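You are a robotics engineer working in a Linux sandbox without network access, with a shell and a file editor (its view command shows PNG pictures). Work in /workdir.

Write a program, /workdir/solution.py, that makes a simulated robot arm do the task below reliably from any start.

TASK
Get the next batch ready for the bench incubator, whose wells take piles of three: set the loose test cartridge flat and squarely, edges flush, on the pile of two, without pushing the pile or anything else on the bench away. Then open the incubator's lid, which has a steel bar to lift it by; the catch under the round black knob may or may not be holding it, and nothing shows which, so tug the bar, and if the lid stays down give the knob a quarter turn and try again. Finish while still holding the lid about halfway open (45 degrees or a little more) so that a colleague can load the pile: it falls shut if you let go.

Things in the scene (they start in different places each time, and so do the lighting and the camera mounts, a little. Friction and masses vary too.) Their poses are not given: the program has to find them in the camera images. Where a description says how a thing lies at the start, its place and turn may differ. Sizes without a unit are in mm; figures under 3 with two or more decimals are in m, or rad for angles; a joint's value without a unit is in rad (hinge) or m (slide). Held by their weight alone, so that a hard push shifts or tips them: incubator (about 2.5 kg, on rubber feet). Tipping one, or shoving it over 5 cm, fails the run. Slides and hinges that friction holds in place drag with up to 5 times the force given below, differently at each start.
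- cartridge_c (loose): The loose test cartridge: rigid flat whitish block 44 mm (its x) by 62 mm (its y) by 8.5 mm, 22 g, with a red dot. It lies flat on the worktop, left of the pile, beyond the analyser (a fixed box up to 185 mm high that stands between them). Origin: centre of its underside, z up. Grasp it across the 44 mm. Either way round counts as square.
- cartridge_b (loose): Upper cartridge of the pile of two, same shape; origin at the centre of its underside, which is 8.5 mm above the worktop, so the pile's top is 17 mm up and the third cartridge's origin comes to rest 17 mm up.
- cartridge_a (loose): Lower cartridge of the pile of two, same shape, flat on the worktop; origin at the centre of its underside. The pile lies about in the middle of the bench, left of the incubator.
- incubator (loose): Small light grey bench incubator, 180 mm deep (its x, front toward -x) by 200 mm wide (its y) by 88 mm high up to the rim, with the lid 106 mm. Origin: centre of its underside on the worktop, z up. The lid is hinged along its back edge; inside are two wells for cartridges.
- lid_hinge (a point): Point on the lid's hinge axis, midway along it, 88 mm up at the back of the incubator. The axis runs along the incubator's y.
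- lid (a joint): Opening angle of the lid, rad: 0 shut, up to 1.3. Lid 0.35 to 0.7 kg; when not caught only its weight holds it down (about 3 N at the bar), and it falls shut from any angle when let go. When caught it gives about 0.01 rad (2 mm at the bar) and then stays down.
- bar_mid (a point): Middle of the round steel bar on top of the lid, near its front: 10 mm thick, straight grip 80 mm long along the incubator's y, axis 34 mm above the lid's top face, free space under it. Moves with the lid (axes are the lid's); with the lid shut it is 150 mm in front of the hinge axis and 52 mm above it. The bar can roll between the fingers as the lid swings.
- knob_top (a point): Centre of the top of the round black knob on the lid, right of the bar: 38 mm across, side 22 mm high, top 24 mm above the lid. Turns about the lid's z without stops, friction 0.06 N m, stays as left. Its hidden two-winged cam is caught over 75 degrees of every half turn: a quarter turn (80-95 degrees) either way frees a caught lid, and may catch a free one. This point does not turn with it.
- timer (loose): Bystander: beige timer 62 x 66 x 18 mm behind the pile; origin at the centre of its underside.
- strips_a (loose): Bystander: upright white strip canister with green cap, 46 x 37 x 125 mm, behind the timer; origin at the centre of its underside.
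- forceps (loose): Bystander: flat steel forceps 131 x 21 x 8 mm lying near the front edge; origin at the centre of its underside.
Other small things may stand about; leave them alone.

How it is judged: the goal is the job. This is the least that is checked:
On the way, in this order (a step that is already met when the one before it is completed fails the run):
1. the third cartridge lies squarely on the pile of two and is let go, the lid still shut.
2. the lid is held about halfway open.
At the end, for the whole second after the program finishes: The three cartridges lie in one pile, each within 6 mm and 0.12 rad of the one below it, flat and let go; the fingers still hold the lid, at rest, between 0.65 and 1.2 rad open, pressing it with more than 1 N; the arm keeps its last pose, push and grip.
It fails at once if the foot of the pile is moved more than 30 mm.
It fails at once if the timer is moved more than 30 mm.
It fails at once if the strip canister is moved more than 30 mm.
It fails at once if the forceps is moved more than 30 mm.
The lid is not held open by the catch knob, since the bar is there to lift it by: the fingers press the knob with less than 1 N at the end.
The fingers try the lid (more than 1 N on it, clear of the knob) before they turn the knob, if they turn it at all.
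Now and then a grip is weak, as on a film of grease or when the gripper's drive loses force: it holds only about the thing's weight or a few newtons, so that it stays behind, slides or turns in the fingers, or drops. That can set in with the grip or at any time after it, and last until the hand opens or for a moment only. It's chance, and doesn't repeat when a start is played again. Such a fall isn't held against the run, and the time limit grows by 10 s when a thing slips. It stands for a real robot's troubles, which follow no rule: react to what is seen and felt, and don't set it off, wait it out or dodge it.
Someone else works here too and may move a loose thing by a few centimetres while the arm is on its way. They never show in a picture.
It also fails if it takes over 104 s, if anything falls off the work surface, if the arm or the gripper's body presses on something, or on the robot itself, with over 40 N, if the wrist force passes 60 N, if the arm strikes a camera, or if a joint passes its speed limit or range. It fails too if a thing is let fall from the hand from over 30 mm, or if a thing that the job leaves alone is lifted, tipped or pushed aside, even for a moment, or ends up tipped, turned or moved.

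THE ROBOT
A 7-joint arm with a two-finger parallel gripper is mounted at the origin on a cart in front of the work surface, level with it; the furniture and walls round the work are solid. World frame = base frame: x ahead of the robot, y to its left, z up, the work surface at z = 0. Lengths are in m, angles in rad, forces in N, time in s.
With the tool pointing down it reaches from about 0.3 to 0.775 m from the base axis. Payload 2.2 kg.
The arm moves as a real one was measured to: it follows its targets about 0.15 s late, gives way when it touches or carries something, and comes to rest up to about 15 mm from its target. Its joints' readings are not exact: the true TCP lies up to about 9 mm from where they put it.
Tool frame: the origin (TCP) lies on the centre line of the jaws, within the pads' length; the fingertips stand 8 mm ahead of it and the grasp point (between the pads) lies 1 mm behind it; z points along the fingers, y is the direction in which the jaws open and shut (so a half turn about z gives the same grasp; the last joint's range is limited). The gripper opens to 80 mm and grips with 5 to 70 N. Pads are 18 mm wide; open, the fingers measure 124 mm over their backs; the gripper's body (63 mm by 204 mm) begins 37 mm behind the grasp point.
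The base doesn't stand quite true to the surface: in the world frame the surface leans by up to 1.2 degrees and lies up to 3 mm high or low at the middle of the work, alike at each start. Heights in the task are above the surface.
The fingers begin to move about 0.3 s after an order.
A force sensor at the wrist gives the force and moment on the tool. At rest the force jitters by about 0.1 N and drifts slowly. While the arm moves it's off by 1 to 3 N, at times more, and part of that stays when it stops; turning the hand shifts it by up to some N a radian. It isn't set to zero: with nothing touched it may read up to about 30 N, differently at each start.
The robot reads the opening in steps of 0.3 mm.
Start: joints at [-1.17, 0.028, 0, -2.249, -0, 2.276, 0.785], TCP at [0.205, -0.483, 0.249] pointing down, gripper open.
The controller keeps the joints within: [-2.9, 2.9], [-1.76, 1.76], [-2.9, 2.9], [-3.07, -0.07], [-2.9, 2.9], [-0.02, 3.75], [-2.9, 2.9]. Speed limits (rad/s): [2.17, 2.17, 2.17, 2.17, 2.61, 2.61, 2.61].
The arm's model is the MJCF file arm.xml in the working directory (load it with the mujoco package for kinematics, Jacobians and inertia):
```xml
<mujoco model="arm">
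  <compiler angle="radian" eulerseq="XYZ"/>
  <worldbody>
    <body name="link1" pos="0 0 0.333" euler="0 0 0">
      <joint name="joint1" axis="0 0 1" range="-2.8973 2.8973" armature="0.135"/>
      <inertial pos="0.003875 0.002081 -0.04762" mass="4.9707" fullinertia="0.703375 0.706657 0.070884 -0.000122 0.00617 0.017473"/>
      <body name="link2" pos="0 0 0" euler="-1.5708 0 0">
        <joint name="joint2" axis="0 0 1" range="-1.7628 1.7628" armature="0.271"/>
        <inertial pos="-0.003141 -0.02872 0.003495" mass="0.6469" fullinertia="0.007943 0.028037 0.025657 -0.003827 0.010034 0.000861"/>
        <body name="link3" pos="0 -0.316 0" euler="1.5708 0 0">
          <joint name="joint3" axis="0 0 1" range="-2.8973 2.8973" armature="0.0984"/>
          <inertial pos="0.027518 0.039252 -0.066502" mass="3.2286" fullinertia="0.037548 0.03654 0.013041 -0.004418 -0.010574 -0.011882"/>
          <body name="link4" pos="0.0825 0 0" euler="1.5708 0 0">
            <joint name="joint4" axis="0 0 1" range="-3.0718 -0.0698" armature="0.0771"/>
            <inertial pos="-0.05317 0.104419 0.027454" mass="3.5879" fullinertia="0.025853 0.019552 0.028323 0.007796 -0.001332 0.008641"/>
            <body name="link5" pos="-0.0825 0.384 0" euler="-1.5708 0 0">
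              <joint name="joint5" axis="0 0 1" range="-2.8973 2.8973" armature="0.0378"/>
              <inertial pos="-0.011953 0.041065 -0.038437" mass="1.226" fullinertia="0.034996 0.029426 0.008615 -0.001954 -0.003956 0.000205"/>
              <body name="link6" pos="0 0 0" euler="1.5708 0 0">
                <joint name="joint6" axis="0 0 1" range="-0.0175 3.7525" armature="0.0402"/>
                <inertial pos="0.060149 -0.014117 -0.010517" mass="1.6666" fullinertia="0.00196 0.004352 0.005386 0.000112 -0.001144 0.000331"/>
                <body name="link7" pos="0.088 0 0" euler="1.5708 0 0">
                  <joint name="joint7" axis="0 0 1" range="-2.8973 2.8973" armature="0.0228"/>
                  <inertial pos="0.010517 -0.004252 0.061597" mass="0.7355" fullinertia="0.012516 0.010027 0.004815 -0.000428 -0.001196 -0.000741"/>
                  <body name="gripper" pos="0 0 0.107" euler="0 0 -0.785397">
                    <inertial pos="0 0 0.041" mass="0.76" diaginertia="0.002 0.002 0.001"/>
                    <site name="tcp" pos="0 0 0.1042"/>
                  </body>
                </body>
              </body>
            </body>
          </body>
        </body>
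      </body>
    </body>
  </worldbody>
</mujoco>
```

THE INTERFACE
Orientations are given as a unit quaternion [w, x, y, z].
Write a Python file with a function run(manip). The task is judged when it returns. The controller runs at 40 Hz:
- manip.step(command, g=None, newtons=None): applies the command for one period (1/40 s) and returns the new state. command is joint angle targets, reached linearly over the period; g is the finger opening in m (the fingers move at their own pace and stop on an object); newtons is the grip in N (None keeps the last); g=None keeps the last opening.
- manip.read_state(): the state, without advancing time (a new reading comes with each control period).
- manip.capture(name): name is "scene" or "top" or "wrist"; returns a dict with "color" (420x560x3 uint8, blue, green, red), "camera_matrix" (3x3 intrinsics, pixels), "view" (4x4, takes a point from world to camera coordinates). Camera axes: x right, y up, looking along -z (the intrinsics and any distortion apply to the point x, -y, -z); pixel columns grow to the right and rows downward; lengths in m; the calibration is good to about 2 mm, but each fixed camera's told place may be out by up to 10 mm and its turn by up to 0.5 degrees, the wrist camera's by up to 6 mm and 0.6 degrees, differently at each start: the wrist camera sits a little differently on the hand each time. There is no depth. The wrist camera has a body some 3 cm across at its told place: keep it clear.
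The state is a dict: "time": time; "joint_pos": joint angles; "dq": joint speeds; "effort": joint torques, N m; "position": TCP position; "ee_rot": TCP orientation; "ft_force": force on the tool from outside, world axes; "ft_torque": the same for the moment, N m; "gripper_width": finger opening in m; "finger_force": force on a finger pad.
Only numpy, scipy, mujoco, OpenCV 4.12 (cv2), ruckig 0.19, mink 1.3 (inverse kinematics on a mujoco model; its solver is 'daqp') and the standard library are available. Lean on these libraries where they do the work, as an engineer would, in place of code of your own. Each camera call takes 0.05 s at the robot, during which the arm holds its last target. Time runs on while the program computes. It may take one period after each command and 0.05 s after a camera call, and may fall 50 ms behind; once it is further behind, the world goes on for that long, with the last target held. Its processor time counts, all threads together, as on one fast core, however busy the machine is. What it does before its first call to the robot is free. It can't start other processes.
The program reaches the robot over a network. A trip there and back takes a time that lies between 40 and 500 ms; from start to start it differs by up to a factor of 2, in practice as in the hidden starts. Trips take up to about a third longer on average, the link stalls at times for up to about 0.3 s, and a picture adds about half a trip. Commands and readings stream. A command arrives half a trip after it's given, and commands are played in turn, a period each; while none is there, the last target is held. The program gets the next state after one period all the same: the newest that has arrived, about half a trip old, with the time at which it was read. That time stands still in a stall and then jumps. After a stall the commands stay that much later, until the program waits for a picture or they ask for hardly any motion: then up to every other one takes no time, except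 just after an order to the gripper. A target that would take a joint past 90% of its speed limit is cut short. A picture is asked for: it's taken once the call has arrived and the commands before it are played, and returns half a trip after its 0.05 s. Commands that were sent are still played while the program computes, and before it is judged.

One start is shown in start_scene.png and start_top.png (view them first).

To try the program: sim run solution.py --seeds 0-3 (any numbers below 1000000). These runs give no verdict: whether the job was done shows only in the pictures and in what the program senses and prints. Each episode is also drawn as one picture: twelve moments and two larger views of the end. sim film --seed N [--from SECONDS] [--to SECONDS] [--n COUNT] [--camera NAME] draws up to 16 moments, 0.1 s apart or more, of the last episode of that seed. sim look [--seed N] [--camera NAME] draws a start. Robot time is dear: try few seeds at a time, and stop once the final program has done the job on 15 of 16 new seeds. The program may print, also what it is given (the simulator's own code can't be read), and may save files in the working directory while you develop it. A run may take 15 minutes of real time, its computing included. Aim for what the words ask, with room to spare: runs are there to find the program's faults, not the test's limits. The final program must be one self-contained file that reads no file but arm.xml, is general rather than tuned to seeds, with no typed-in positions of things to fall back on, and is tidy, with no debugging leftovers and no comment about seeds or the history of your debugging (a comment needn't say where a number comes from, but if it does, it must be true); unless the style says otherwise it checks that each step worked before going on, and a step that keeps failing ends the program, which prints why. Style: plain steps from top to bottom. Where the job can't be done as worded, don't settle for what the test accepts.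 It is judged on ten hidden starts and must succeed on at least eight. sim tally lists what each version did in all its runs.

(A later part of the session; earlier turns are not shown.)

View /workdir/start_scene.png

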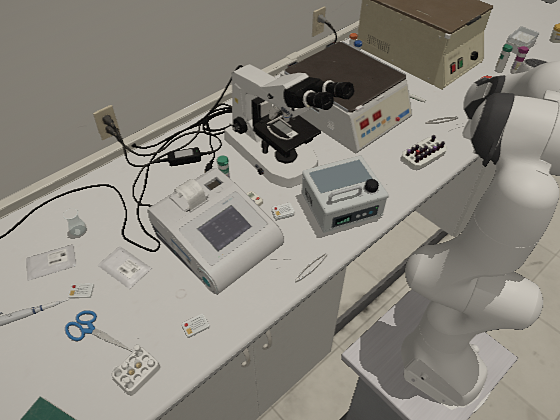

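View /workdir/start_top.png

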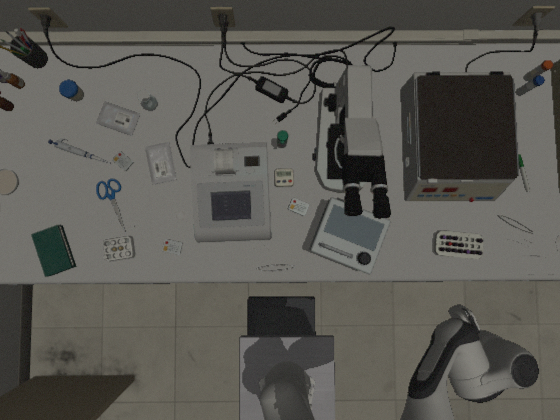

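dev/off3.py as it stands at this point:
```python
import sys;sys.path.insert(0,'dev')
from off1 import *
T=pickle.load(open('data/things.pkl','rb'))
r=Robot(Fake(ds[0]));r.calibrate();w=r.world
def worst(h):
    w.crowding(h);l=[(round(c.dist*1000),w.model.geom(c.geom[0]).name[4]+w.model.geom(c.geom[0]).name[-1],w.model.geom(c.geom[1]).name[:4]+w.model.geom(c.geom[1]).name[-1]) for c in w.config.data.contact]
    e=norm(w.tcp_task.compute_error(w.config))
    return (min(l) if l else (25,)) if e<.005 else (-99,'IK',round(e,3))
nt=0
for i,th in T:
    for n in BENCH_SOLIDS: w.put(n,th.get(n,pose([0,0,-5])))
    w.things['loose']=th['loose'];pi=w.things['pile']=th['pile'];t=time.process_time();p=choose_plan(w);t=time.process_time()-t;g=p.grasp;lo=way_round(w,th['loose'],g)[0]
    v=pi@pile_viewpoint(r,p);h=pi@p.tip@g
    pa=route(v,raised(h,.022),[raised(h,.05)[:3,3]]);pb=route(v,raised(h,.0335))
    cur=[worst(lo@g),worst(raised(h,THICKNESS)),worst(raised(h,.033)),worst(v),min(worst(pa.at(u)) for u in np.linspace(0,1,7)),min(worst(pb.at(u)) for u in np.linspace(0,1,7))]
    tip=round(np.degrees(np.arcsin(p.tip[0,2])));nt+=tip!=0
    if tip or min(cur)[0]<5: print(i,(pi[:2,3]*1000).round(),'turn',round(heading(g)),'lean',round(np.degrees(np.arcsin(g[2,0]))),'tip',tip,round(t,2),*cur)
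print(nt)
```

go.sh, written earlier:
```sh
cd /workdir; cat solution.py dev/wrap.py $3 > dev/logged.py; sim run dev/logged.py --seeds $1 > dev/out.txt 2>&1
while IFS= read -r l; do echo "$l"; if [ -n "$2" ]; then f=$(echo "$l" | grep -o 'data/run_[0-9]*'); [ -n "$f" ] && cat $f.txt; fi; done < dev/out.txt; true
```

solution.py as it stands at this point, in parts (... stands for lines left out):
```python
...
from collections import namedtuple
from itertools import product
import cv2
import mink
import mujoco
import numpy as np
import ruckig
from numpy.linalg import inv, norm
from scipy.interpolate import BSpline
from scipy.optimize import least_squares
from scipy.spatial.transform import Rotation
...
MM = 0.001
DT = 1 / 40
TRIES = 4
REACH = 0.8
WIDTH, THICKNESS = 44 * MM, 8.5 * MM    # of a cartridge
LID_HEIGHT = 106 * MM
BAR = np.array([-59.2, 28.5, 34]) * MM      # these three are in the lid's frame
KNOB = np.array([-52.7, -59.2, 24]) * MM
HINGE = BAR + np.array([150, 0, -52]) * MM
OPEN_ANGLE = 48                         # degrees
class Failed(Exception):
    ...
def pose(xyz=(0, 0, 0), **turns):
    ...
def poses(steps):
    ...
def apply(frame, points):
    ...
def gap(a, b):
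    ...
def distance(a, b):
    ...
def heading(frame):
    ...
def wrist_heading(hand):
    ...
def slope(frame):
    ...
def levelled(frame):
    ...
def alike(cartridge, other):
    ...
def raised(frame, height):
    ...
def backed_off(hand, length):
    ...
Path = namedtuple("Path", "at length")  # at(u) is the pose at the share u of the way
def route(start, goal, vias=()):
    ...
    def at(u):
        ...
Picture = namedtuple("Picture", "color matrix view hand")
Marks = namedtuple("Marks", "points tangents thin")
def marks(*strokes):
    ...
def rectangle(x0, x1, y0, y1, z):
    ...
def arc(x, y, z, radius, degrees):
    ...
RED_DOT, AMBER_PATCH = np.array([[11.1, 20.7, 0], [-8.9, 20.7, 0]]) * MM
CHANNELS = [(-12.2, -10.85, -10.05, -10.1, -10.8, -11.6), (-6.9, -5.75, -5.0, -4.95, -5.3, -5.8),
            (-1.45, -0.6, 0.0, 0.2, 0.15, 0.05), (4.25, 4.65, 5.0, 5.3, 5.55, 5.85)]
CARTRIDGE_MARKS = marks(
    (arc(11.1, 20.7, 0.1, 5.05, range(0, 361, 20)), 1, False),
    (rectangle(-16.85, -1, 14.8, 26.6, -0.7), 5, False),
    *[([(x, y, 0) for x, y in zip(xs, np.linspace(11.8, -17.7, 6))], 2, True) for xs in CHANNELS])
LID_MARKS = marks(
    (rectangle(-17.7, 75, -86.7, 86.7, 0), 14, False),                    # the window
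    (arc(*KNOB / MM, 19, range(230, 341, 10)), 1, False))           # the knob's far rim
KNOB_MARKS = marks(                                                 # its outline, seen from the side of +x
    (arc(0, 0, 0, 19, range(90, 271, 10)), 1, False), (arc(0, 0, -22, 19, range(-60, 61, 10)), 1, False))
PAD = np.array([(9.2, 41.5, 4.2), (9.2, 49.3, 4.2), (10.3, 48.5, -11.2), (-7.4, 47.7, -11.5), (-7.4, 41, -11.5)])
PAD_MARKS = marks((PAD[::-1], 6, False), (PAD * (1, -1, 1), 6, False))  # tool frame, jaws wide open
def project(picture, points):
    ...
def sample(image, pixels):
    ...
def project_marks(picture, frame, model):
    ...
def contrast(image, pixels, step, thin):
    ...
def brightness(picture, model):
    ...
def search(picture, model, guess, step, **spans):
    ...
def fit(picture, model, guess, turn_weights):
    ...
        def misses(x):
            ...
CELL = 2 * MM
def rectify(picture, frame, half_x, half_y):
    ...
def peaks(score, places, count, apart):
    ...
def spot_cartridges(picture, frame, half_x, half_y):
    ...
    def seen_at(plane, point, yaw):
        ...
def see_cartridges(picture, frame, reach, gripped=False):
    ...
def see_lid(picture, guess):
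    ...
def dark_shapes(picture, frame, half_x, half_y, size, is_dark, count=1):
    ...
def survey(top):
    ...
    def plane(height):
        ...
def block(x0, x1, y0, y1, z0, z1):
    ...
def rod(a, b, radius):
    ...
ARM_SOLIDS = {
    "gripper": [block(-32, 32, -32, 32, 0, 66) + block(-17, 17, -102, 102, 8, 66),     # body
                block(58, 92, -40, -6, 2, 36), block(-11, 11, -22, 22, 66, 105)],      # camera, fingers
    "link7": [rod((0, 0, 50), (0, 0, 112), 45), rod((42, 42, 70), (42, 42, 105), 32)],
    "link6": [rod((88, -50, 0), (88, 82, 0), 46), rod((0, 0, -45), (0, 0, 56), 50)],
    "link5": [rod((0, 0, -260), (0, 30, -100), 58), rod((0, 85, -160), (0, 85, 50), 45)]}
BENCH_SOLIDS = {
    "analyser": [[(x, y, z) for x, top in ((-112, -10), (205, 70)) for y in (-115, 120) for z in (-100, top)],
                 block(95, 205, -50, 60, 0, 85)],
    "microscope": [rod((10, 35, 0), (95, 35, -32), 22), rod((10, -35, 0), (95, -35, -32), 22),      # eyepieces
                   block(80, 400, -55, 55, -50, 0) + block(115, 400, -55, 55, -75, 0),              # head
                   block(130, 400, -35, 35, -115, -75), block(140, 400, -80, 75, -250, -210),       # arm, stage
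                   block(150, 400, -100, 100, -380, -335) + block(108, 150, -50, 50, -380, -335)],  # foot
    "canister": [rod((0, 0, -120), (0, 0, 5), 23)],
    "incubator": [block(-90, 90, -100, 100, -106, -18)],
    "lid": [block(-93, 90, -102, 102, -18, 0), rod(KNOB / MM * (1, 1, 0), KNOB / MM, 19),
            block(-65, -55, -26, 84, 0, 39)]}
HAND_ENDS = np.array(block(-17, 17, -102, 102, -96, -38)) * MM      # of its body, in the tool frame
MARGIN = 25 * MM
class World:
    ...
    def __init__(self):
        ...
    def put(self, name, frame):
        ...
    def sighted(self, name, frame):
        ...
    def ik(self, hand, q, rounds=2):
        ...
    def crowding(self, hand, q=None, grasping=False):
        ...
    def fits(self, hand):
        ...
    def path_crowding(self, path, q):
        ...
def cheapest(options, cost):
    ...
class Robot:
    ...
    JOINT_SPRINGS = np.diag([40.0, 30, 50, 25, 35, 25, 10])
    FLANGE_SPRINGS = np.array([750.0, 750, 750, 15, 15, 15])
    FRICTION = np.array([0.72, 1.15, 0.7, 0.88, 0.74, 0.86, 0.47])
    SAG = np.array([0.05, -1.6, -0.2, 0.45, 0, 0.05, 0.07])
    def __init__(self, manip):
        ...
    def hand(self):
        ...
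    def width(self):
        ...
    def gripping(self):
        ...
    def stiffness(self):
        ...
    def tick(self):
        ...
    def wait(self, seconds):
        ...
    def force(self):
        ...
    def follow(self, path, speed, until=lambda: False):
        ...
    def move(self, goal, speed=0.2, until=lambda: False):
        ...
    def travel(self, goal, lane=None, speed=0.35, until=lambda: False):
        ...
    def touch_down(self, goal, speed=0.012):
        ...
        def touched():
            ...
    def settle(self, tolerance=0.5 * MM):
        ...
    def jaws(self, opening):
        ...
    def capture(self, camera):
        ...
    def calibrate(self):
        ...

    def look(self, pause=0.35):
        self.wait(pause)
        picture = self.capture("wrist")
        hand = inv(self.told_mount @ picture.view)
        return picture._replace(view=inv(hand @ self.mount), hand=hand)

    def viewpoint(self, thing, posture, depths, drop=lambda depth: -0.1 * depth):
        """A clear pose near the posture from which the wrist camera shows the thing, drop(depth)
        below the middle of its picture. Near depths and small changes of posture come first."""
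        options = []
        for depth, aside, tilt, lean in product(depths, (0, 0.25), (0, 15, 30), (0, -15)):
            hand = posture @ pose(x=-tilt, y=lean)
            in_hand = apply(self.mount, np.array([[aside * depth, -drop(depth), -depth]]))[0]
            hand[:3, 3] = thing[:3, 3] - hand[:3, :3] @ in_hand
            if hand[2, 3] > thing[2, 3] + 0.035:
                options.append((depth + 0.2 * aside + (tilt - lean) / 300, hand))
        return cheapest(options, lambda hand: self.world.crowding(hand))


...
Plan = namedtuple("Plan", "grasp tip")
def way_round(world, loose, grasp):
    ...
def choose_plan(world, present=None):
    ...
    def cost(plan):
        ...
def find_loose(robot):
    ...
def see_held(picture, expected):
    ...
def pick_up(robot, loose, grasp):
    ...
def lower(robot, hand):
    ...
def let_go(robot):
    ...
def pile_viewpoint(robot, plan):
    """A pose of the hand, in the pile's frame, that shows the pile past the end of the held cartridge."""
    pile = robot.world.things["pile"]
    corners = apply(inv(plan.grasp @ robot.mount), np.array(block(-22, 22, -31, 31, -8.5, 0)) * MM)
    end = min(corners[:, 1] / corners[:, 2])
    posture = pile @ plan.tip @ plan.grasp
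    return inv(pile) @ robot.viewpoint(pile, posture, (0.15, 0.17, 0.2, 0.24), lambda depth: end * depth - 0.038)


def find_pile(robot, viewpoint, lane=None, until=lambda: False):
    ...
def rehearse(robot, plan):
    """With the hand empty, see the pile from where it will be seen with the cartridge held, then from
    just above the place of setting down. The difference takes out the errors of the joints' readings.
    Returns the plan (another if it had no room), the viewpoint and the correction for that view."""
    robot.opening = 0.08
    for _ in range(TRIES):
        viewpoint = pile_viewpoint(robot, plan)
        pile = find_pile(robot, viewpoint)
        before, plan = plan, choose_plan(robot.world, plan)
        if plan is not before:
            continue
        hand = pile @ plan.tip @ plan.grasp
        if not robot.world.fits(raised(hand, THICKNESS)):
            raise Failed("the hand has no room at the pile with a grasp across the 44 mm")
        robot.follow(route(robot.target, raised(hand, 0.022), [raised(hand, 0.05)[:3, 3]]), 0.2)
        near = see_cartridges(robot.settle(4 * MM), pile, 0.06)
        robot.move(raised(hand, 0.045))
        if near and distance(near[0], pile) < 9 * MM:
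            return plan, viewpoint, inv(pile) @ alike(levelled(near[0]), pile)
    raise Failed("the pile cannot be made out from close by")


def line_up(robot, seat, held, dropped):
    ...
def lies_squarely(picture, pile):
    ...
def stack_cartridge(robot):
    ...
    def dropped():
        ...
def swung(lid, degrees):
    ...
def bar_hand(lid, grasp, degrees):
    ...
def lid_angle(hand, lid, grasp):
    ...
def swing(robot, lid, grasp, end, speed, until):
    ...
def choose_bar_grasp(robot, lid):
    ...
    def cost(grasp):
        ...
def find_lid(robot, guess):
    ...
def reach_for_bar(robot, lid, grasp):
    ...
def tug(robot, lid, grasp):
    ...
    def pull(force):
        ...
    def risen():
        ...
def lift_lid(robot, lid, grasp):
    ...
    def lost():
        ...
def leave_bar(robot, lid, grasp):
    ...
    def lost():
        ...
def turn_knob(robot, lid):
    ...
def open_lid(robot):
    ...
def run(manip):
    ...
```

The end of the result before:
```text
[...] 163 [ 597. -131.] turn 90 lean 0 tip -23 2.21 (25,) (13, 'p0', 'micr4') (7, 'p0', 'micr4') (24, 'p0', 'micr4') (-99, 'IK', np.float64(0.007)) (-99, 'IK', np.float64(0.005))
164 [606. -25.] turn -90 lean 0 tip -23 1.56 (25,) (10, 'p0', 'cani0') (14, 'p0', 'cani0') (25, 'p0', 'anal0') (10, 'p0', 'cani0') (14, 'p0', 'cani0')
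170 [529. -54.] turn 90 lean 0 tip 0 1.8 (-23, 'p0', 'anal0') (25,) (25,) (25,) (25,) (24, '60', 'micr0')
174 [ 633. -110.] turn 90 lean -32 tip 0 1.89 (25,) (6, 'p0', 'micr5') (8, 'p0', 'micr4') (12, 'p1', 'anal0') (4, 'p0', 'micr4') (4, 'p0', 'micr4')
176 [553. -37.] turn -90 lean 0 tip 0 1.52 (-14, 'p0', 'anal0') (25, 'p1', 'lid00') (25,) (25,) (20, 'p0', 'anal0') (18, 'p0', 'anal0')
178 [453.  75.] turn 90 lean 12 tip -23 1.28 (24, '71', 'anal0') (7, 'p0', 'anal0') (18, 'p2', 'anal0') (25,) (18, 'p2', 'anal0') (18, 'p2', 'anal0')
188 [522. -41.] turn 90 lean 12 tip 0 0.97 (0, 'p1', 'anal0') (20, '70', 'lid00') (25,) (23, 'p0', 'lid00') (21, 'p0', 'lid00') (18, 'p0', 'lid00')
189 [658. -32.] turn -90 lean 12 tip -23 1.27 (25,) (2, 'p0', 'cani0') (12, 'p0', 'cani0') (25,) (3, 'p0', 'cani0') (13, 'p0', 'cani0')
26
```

```bash
cd /workdir && python3 - <<'E'
s=open('solution.py').read()
def rep(a,b,n=1):
    global s
    assert s.count(a)==n,(a,s.count(a));s=s.replace(a,b)
rep('''depths, drop=lambda depth: -0.1 * depth):
        """A clear pose near the posture from which the wrist camera shows the thing, drop(depth)
        below the middle of its picture. Near depths and small changes of posture come first."""''','''depths, drop=lambda depth: -0.1 * depth, then=None):
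        """A clear pose near the posture from which the wrist camera shows the thing, drop(depth)
        below the middle of its picture. Near depths and small changes of posture come first.
        then is a pose to which the way on should be clear too."""''')
rep('''        return cheapest(options, lambda hand: self.world.crowding(hand))
''','''
        def cost(hand):
            onward = [] if then is None else map(route(hand, then).at, (0.35, 0.7))
            return max(self.world.crowding(place) for place in (hand, *onward))

        return cheapest(options, cost)
''')
rep('''    posture = pile @ plan.tip @ plan.grasp
    return inv(pile) @ robot.viewpoint(pile, posture, (0.15, 0.17, 0.2, 0.24), lambda depth: end * depth - 0.038)
''','''    hand = pile @ plan.tip @ plan.grasp
    return inv(pile) @ robot.viewpoint(pile, hand, (0.15, 0.17, 0.2, 0.24), lambda depth: end * depth - 0.038,
                                       then=raised(hand, 0.035))
''')
open('solution.py','w').write(s)
E
python3 dev/off3.py | grep -E "^(9|81|98|109|131|189) "; bash dev/go.sh 249,290 v | grep -v "travel"
```

```text
81 [ 569. -124.] turn -90 lean -22 tip 0 0.35 (25,) (13, 'p0', 'micr5') (16, '60', 'micr1') (1, '60', 'micr1') (-12, '60', 'micr1') (-8, '60', 'micr1')
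109 [639. -14.] turn -90 lean -22 tip -23 1.78 (25,) (-99, 'IK', np.float64(0.005)) (5, 'p1', 'micr4') (23, '60', 'micr0') (-4, 'p0', 'cani0') (5, 'p1', 'micr4')
131 [658. -60.] turn 90 lean -12 tip -23 1.76 (25,) (-4, 'p0', 'cani0') (0, 'p0', 'cani0') (25,) (-99, 'IK', np.float64(0.005)) (0, 'p0', 'cani0')
189 [658. -32.] turn -90 lean 12 tip -23 1.77 (25,) (2, 'p0', 'cani0') (12, 'p0', 'cani0') (25,) (3, 'p0', 'cani0') (13, 'p0', 'cani0')
seed 249: ran (15.28 s, 1.84 s of it while the program computed)
  peaks (forces smoothed over 0.04 s; joint_speed as a share of its limit): {'wrist_N': 12.62, 'joint_speed': 0.69}
  printed:
    stopped: something keeps the arm from its target
    log data/run_1799222944243
  0.2 p0 calibrate  [[2.7 4.4 4.9] [-0.   0.1 -0.2]]
  0.5 p1 survey loose[[366.  314.    8.5] [ 0.   0.  21.9]] pile[[428.5 114.4  17. ] [ 0.   0.  16.2]] lid[[ 481.4 -162.6  106. ] [  0.    0.  -25.7]] 
  0.5 p1 choose_plan [[0. 8. 1.] [180.   0.  90.]] [[-5.1  0.   7.9] [  0. -23.   0.]] 
  5.9 p2 see_cartridges [[434.1 114.1  19.4] [-0.  -0.  16.3]] 
  5.9 p2 choose_plan [[0. 8. 1.] [180.   0.  90.]] [[-5.1  0.   7.9] [  0. -23.   0.]] 
  7.5 p3 settle  err [-1.   2.6 -2.1] [3.7 0.  3.4] F [6.3 5.6 1. ] w 79.9 ff 1.5 trim [ 0.1 -1.6 -0.2  0.5  0.   0.1  0.1]
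  7.5 p3 see_cartridges [[435.5 112.5  21. ] [-0.   0.  16.2]] 
  8.1 p3 rehearse [[0. 8. 1.] [180.   0.  90.]] [[-5.1  0.   7.9] [  0. -23.   0.]] [[-37.9 -38.9  46. ] [157.   0.  90.]] [[ 0.9 -2.   1.6] [ 0.   0.  -0.1]] 
 10.0 p4 see_cartridges [[375.3 311.9  10.5] [-0.  -0.  23.7]] 
 10.0 p4 choose_plan [[0. 8. 1.] [180.   0.  90.]] [[-5.1  0.   7.9] [  0. -23.   0.]] 
seed 290: ran (75.29 s, 2.41 s of it while the program computed)
  peaks (forces smoothed over 0.04 s; joint_speed as a share of its limit): {'wrist_N': 12.18, 'joint_speed': 0.62}
  printed:
    the cartridge lies 2.4 mm and 2.0 degrees off the pile
    the lid is caught; turning the knob
    holding the lid at 48 degrees
    log data/run_1799223008747
  0.2 p0 calibrate  [[-2.1  0.7 -0.9] [-0.   0.2 -0.5]]
  0.5 p1 survey loose[[468.8 359.5   8.5] [ 0.   0.  15.7]] pile[[588. -27.  17.] [0. 0. 0.]] lid[[ 449.2 -251.4  106. ] [  0.    0.  -20.6]] 
  0.5 p1 choose_plan [[ -0. -15.   1.] [180.   0. -90.]] [[-5.1  0.   7.9] [  0. -23.   0.]] 
  5.6 p2 see_cartridges [[604.9 -24.4  28.3] [-0.  -0.  -1.8]] 
  5.6 p2 choose_plan [[ -0. -15.   1.] [180.   0. -90.]] [[-5.1  0.   7.9] [  0. -23.   0.]] 
  8.8 p5 settle  err [ 0.8 -0.2 -0.8] [ 1.   0.9 -1.3] F [ 6.  -4.3  0.3] w 79.9 ff 0.0 trim [-0.  -1.7  0.2  0.8  0.2  0.3  0.1]
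  8.8 p5 see_cartridges [[603.8 -24.8  26. ] [-0. -0. -2.]] 
  9.4 p5 rehearse [[ -0. -15.   1.] [180.   0. -90.]] [[-5.1  0.   7.9] [  0. -23.   0.]] [[-53.9  18.7  61. ] [-157.    0.  -90.]] [[-1.1 -0.4 -2.2] [ 0.   0.  -0.2]] 
 13.7 p6 see_cartridges [[487.6 361.5  11.5] [ 0.   0.  15.6]] 
 13.7 p6 choose_plan [[ -0. -15.   1.] [180.   0. -90.]] [[-5.1  0.   7.9] [  0. -23.   0.]] 
 17.0 p9 settle  err [ 0.2 -0.2  0. ] [ 0.4  0.9 -0.9] F [ 3.4 -0.7  0.5] w 61.9 ff 0.0 trim [-0.4 -1.6 -0.5  0.5  0.  -0.   0.1]
 17.0 p9 see_cartridges [[486.  363.7  13.9] [-0.  -0.  15.8]] 
 20.5 p13 settle  err [-0.  -0.1 -0. ] [-0.6  0.4  0.6] F [ 0.2  0.1 -0.2] w 61.9 ff 0.0 trim [-0.1 -1.5 -0.4  0.4  0.1 -0.   0.1]
 21.7 p13 touch_down False err [-0.2 -0.2 -0.7] [-0.8  0.6  0.7] F [-0.5  0.1  0.1] w 61.9 ff 0.0
 22.7 p13 jaws 0.0436 err [ 0.3  0.2 -0.4] [-0.2 -0.2  0.7] F [-0.3  0.1  0.3] w 43.6 ff 20.0
 23.8 p14 see_cartridges [[484.8 363.3  34.8] [-0.1  0.1 15.4]] 
 23.8 p14 see_held [[-14.7  -0.2   0.4] [180.    0.  -89.6]] 
 23.8 p14 pick_up [[-14.7  -0.2   0.4] [180.    0.  -89.6]] 
 29.1 p15 see_cartridges [[606.2 -25.8  27.7] [-0.  -0.  -1.8]] 
 30.5 p16 see_cartridges [[599.7 -28.2  63.5] [ -0.4  22.6 176.8]] 
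 30.5 p16 see_held [[-15.2  -0.1   1.8] [180.    0.  -88.4]] 
 33.2 p19 settle  err [ 0.1 -0.1  0.4] [ 0.7 -0.9 -0.2] F [-3.4  0.3 -0.6] w 43.6 ff 20.0 trim [-0.1 -2.1 -0.1  0.8  0.1  0.3  0.1]
 33.2 p19 see_cartridges [[600.1 -26.1  50.4] [  0.   23.1 178.1]] 
 33.2 p19 see_held [[-15.1  -0.2   1.7] [180.    0.  -88.4]] 
 34.8 p19 touch_down True err [ 0.5 -0.2  3.5] [ 2.6 -3.8 -0.9] F [-0.8 -0.1  3.2] w 43.6 ff 20.0
 35.8 p19 jaws 0.0557 err [ 0.4 -0.1  0.4] [ 1.6 -0.9 -0.6] F [0.3 0.1 0.1] w 55.7 ff 0.0
 37.9 p20 see_cartridges [[604.  -24.7  37.7] [   0.     0.  -179.8]] 
 41.5 p21 see_lid [[ 467.7 -257.9  116.8] [ -0.8  -0.3 -21.2]] 
 41.5 p21 choose_bar_grasp [[-59.2   9.   32.1] [180. -15.  90.]] 
 47.0 p26 settle  err [ 1.  -0.4  1.9] [ 0.1 -2.6  0.7] F [ 3.3 -0.8  0.8] w 36.0 ff 0.0 trim [ 0.3 -1.9 -0.1  1.1 -0.   0.1  0.1]
 47.0 p26 reach_for_bar [[ 466.3 -257.4  116.8] [  0.    0.  -21.2]] 
 48.1 p26 jaws 0.0093 err [-0.1  0.1  1.9] [3.2 1.5 3.3] F [ 0.7 -0.7 -3.6] w 9.3 ff 20.0
 49.9 p26 tug caught err [-3.5  1.3 -7.3] [1.5 8.8 1.8] F [  1.5   0.4 -12. ] w 9.3 ff 20.0
 51.4 p26 jaws 0.036 err [ 0.3 -0.5  1. ] [ 0.1  1.1 -0.4] F [-0.2  0.1 -0.2] w 36.0 ff 0.0
 57.5 p31 settle  err [ 0.8 -0.7  2.1] [-0.6 -0.6  0.1] F [-1.5 -1.1  0.1] w 59.9 ff 0.0 trim [ 0.2 -1.9  0.   1.1  0.   0.   0. ]
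 58.4 p31 jaws 0.0374 err [0.2 0.2 2.3] [2.1 3.4 1. ] F [-0.   0.4 -2.7] w 37.4 ff 30.0
 61.5 p31 jaws 0.054 err [-1.2  0.2  2.4] [ 2.5 10.5  2.2] F [ 1.   2.5 -0.1] w 54.0 ff 0.0
 62.1 p31 turn_knob None 
 67.6 p36 settle  err [ 1.2 -0.2  1.9] [-0.1 -2.5  1. ] F [ 1.   0.7 -0. ] w 36.0 ff 0.0 trim [ 0.2 -1.9  0.1  1.1  0.   0.1  0.1]
 67.6 p36 reach_for_bar [[ 466.3 -257.4  116.8] [  0.    0.  -21.2]] 
 68.7 p36 jaws 0.0093 err [-0.1  0.4  2. ] [ 5.5  0.9 -0.3] F [ 0.3 -0.4 -3.6] w 9.3 ff 20.0
 70.5 p36 tug free err [-3.4  1.6 -6.3] [3.7 7.5 2.5] F [-1.5  0.4 -4.1] w 9.3 ff 20.0
 73.8 p36 lift_lid True err [-4.8  1.3  4.7] [5.6 7.6 1. ] F [-4.5  0.9  4.5] w 9.3 ff 19.9
seed 249 drawn, picture: /workdir/pics/film_29_249.png
seed 290 drawn, picture: /workdir/pics/film_29_290.png
2 run
```

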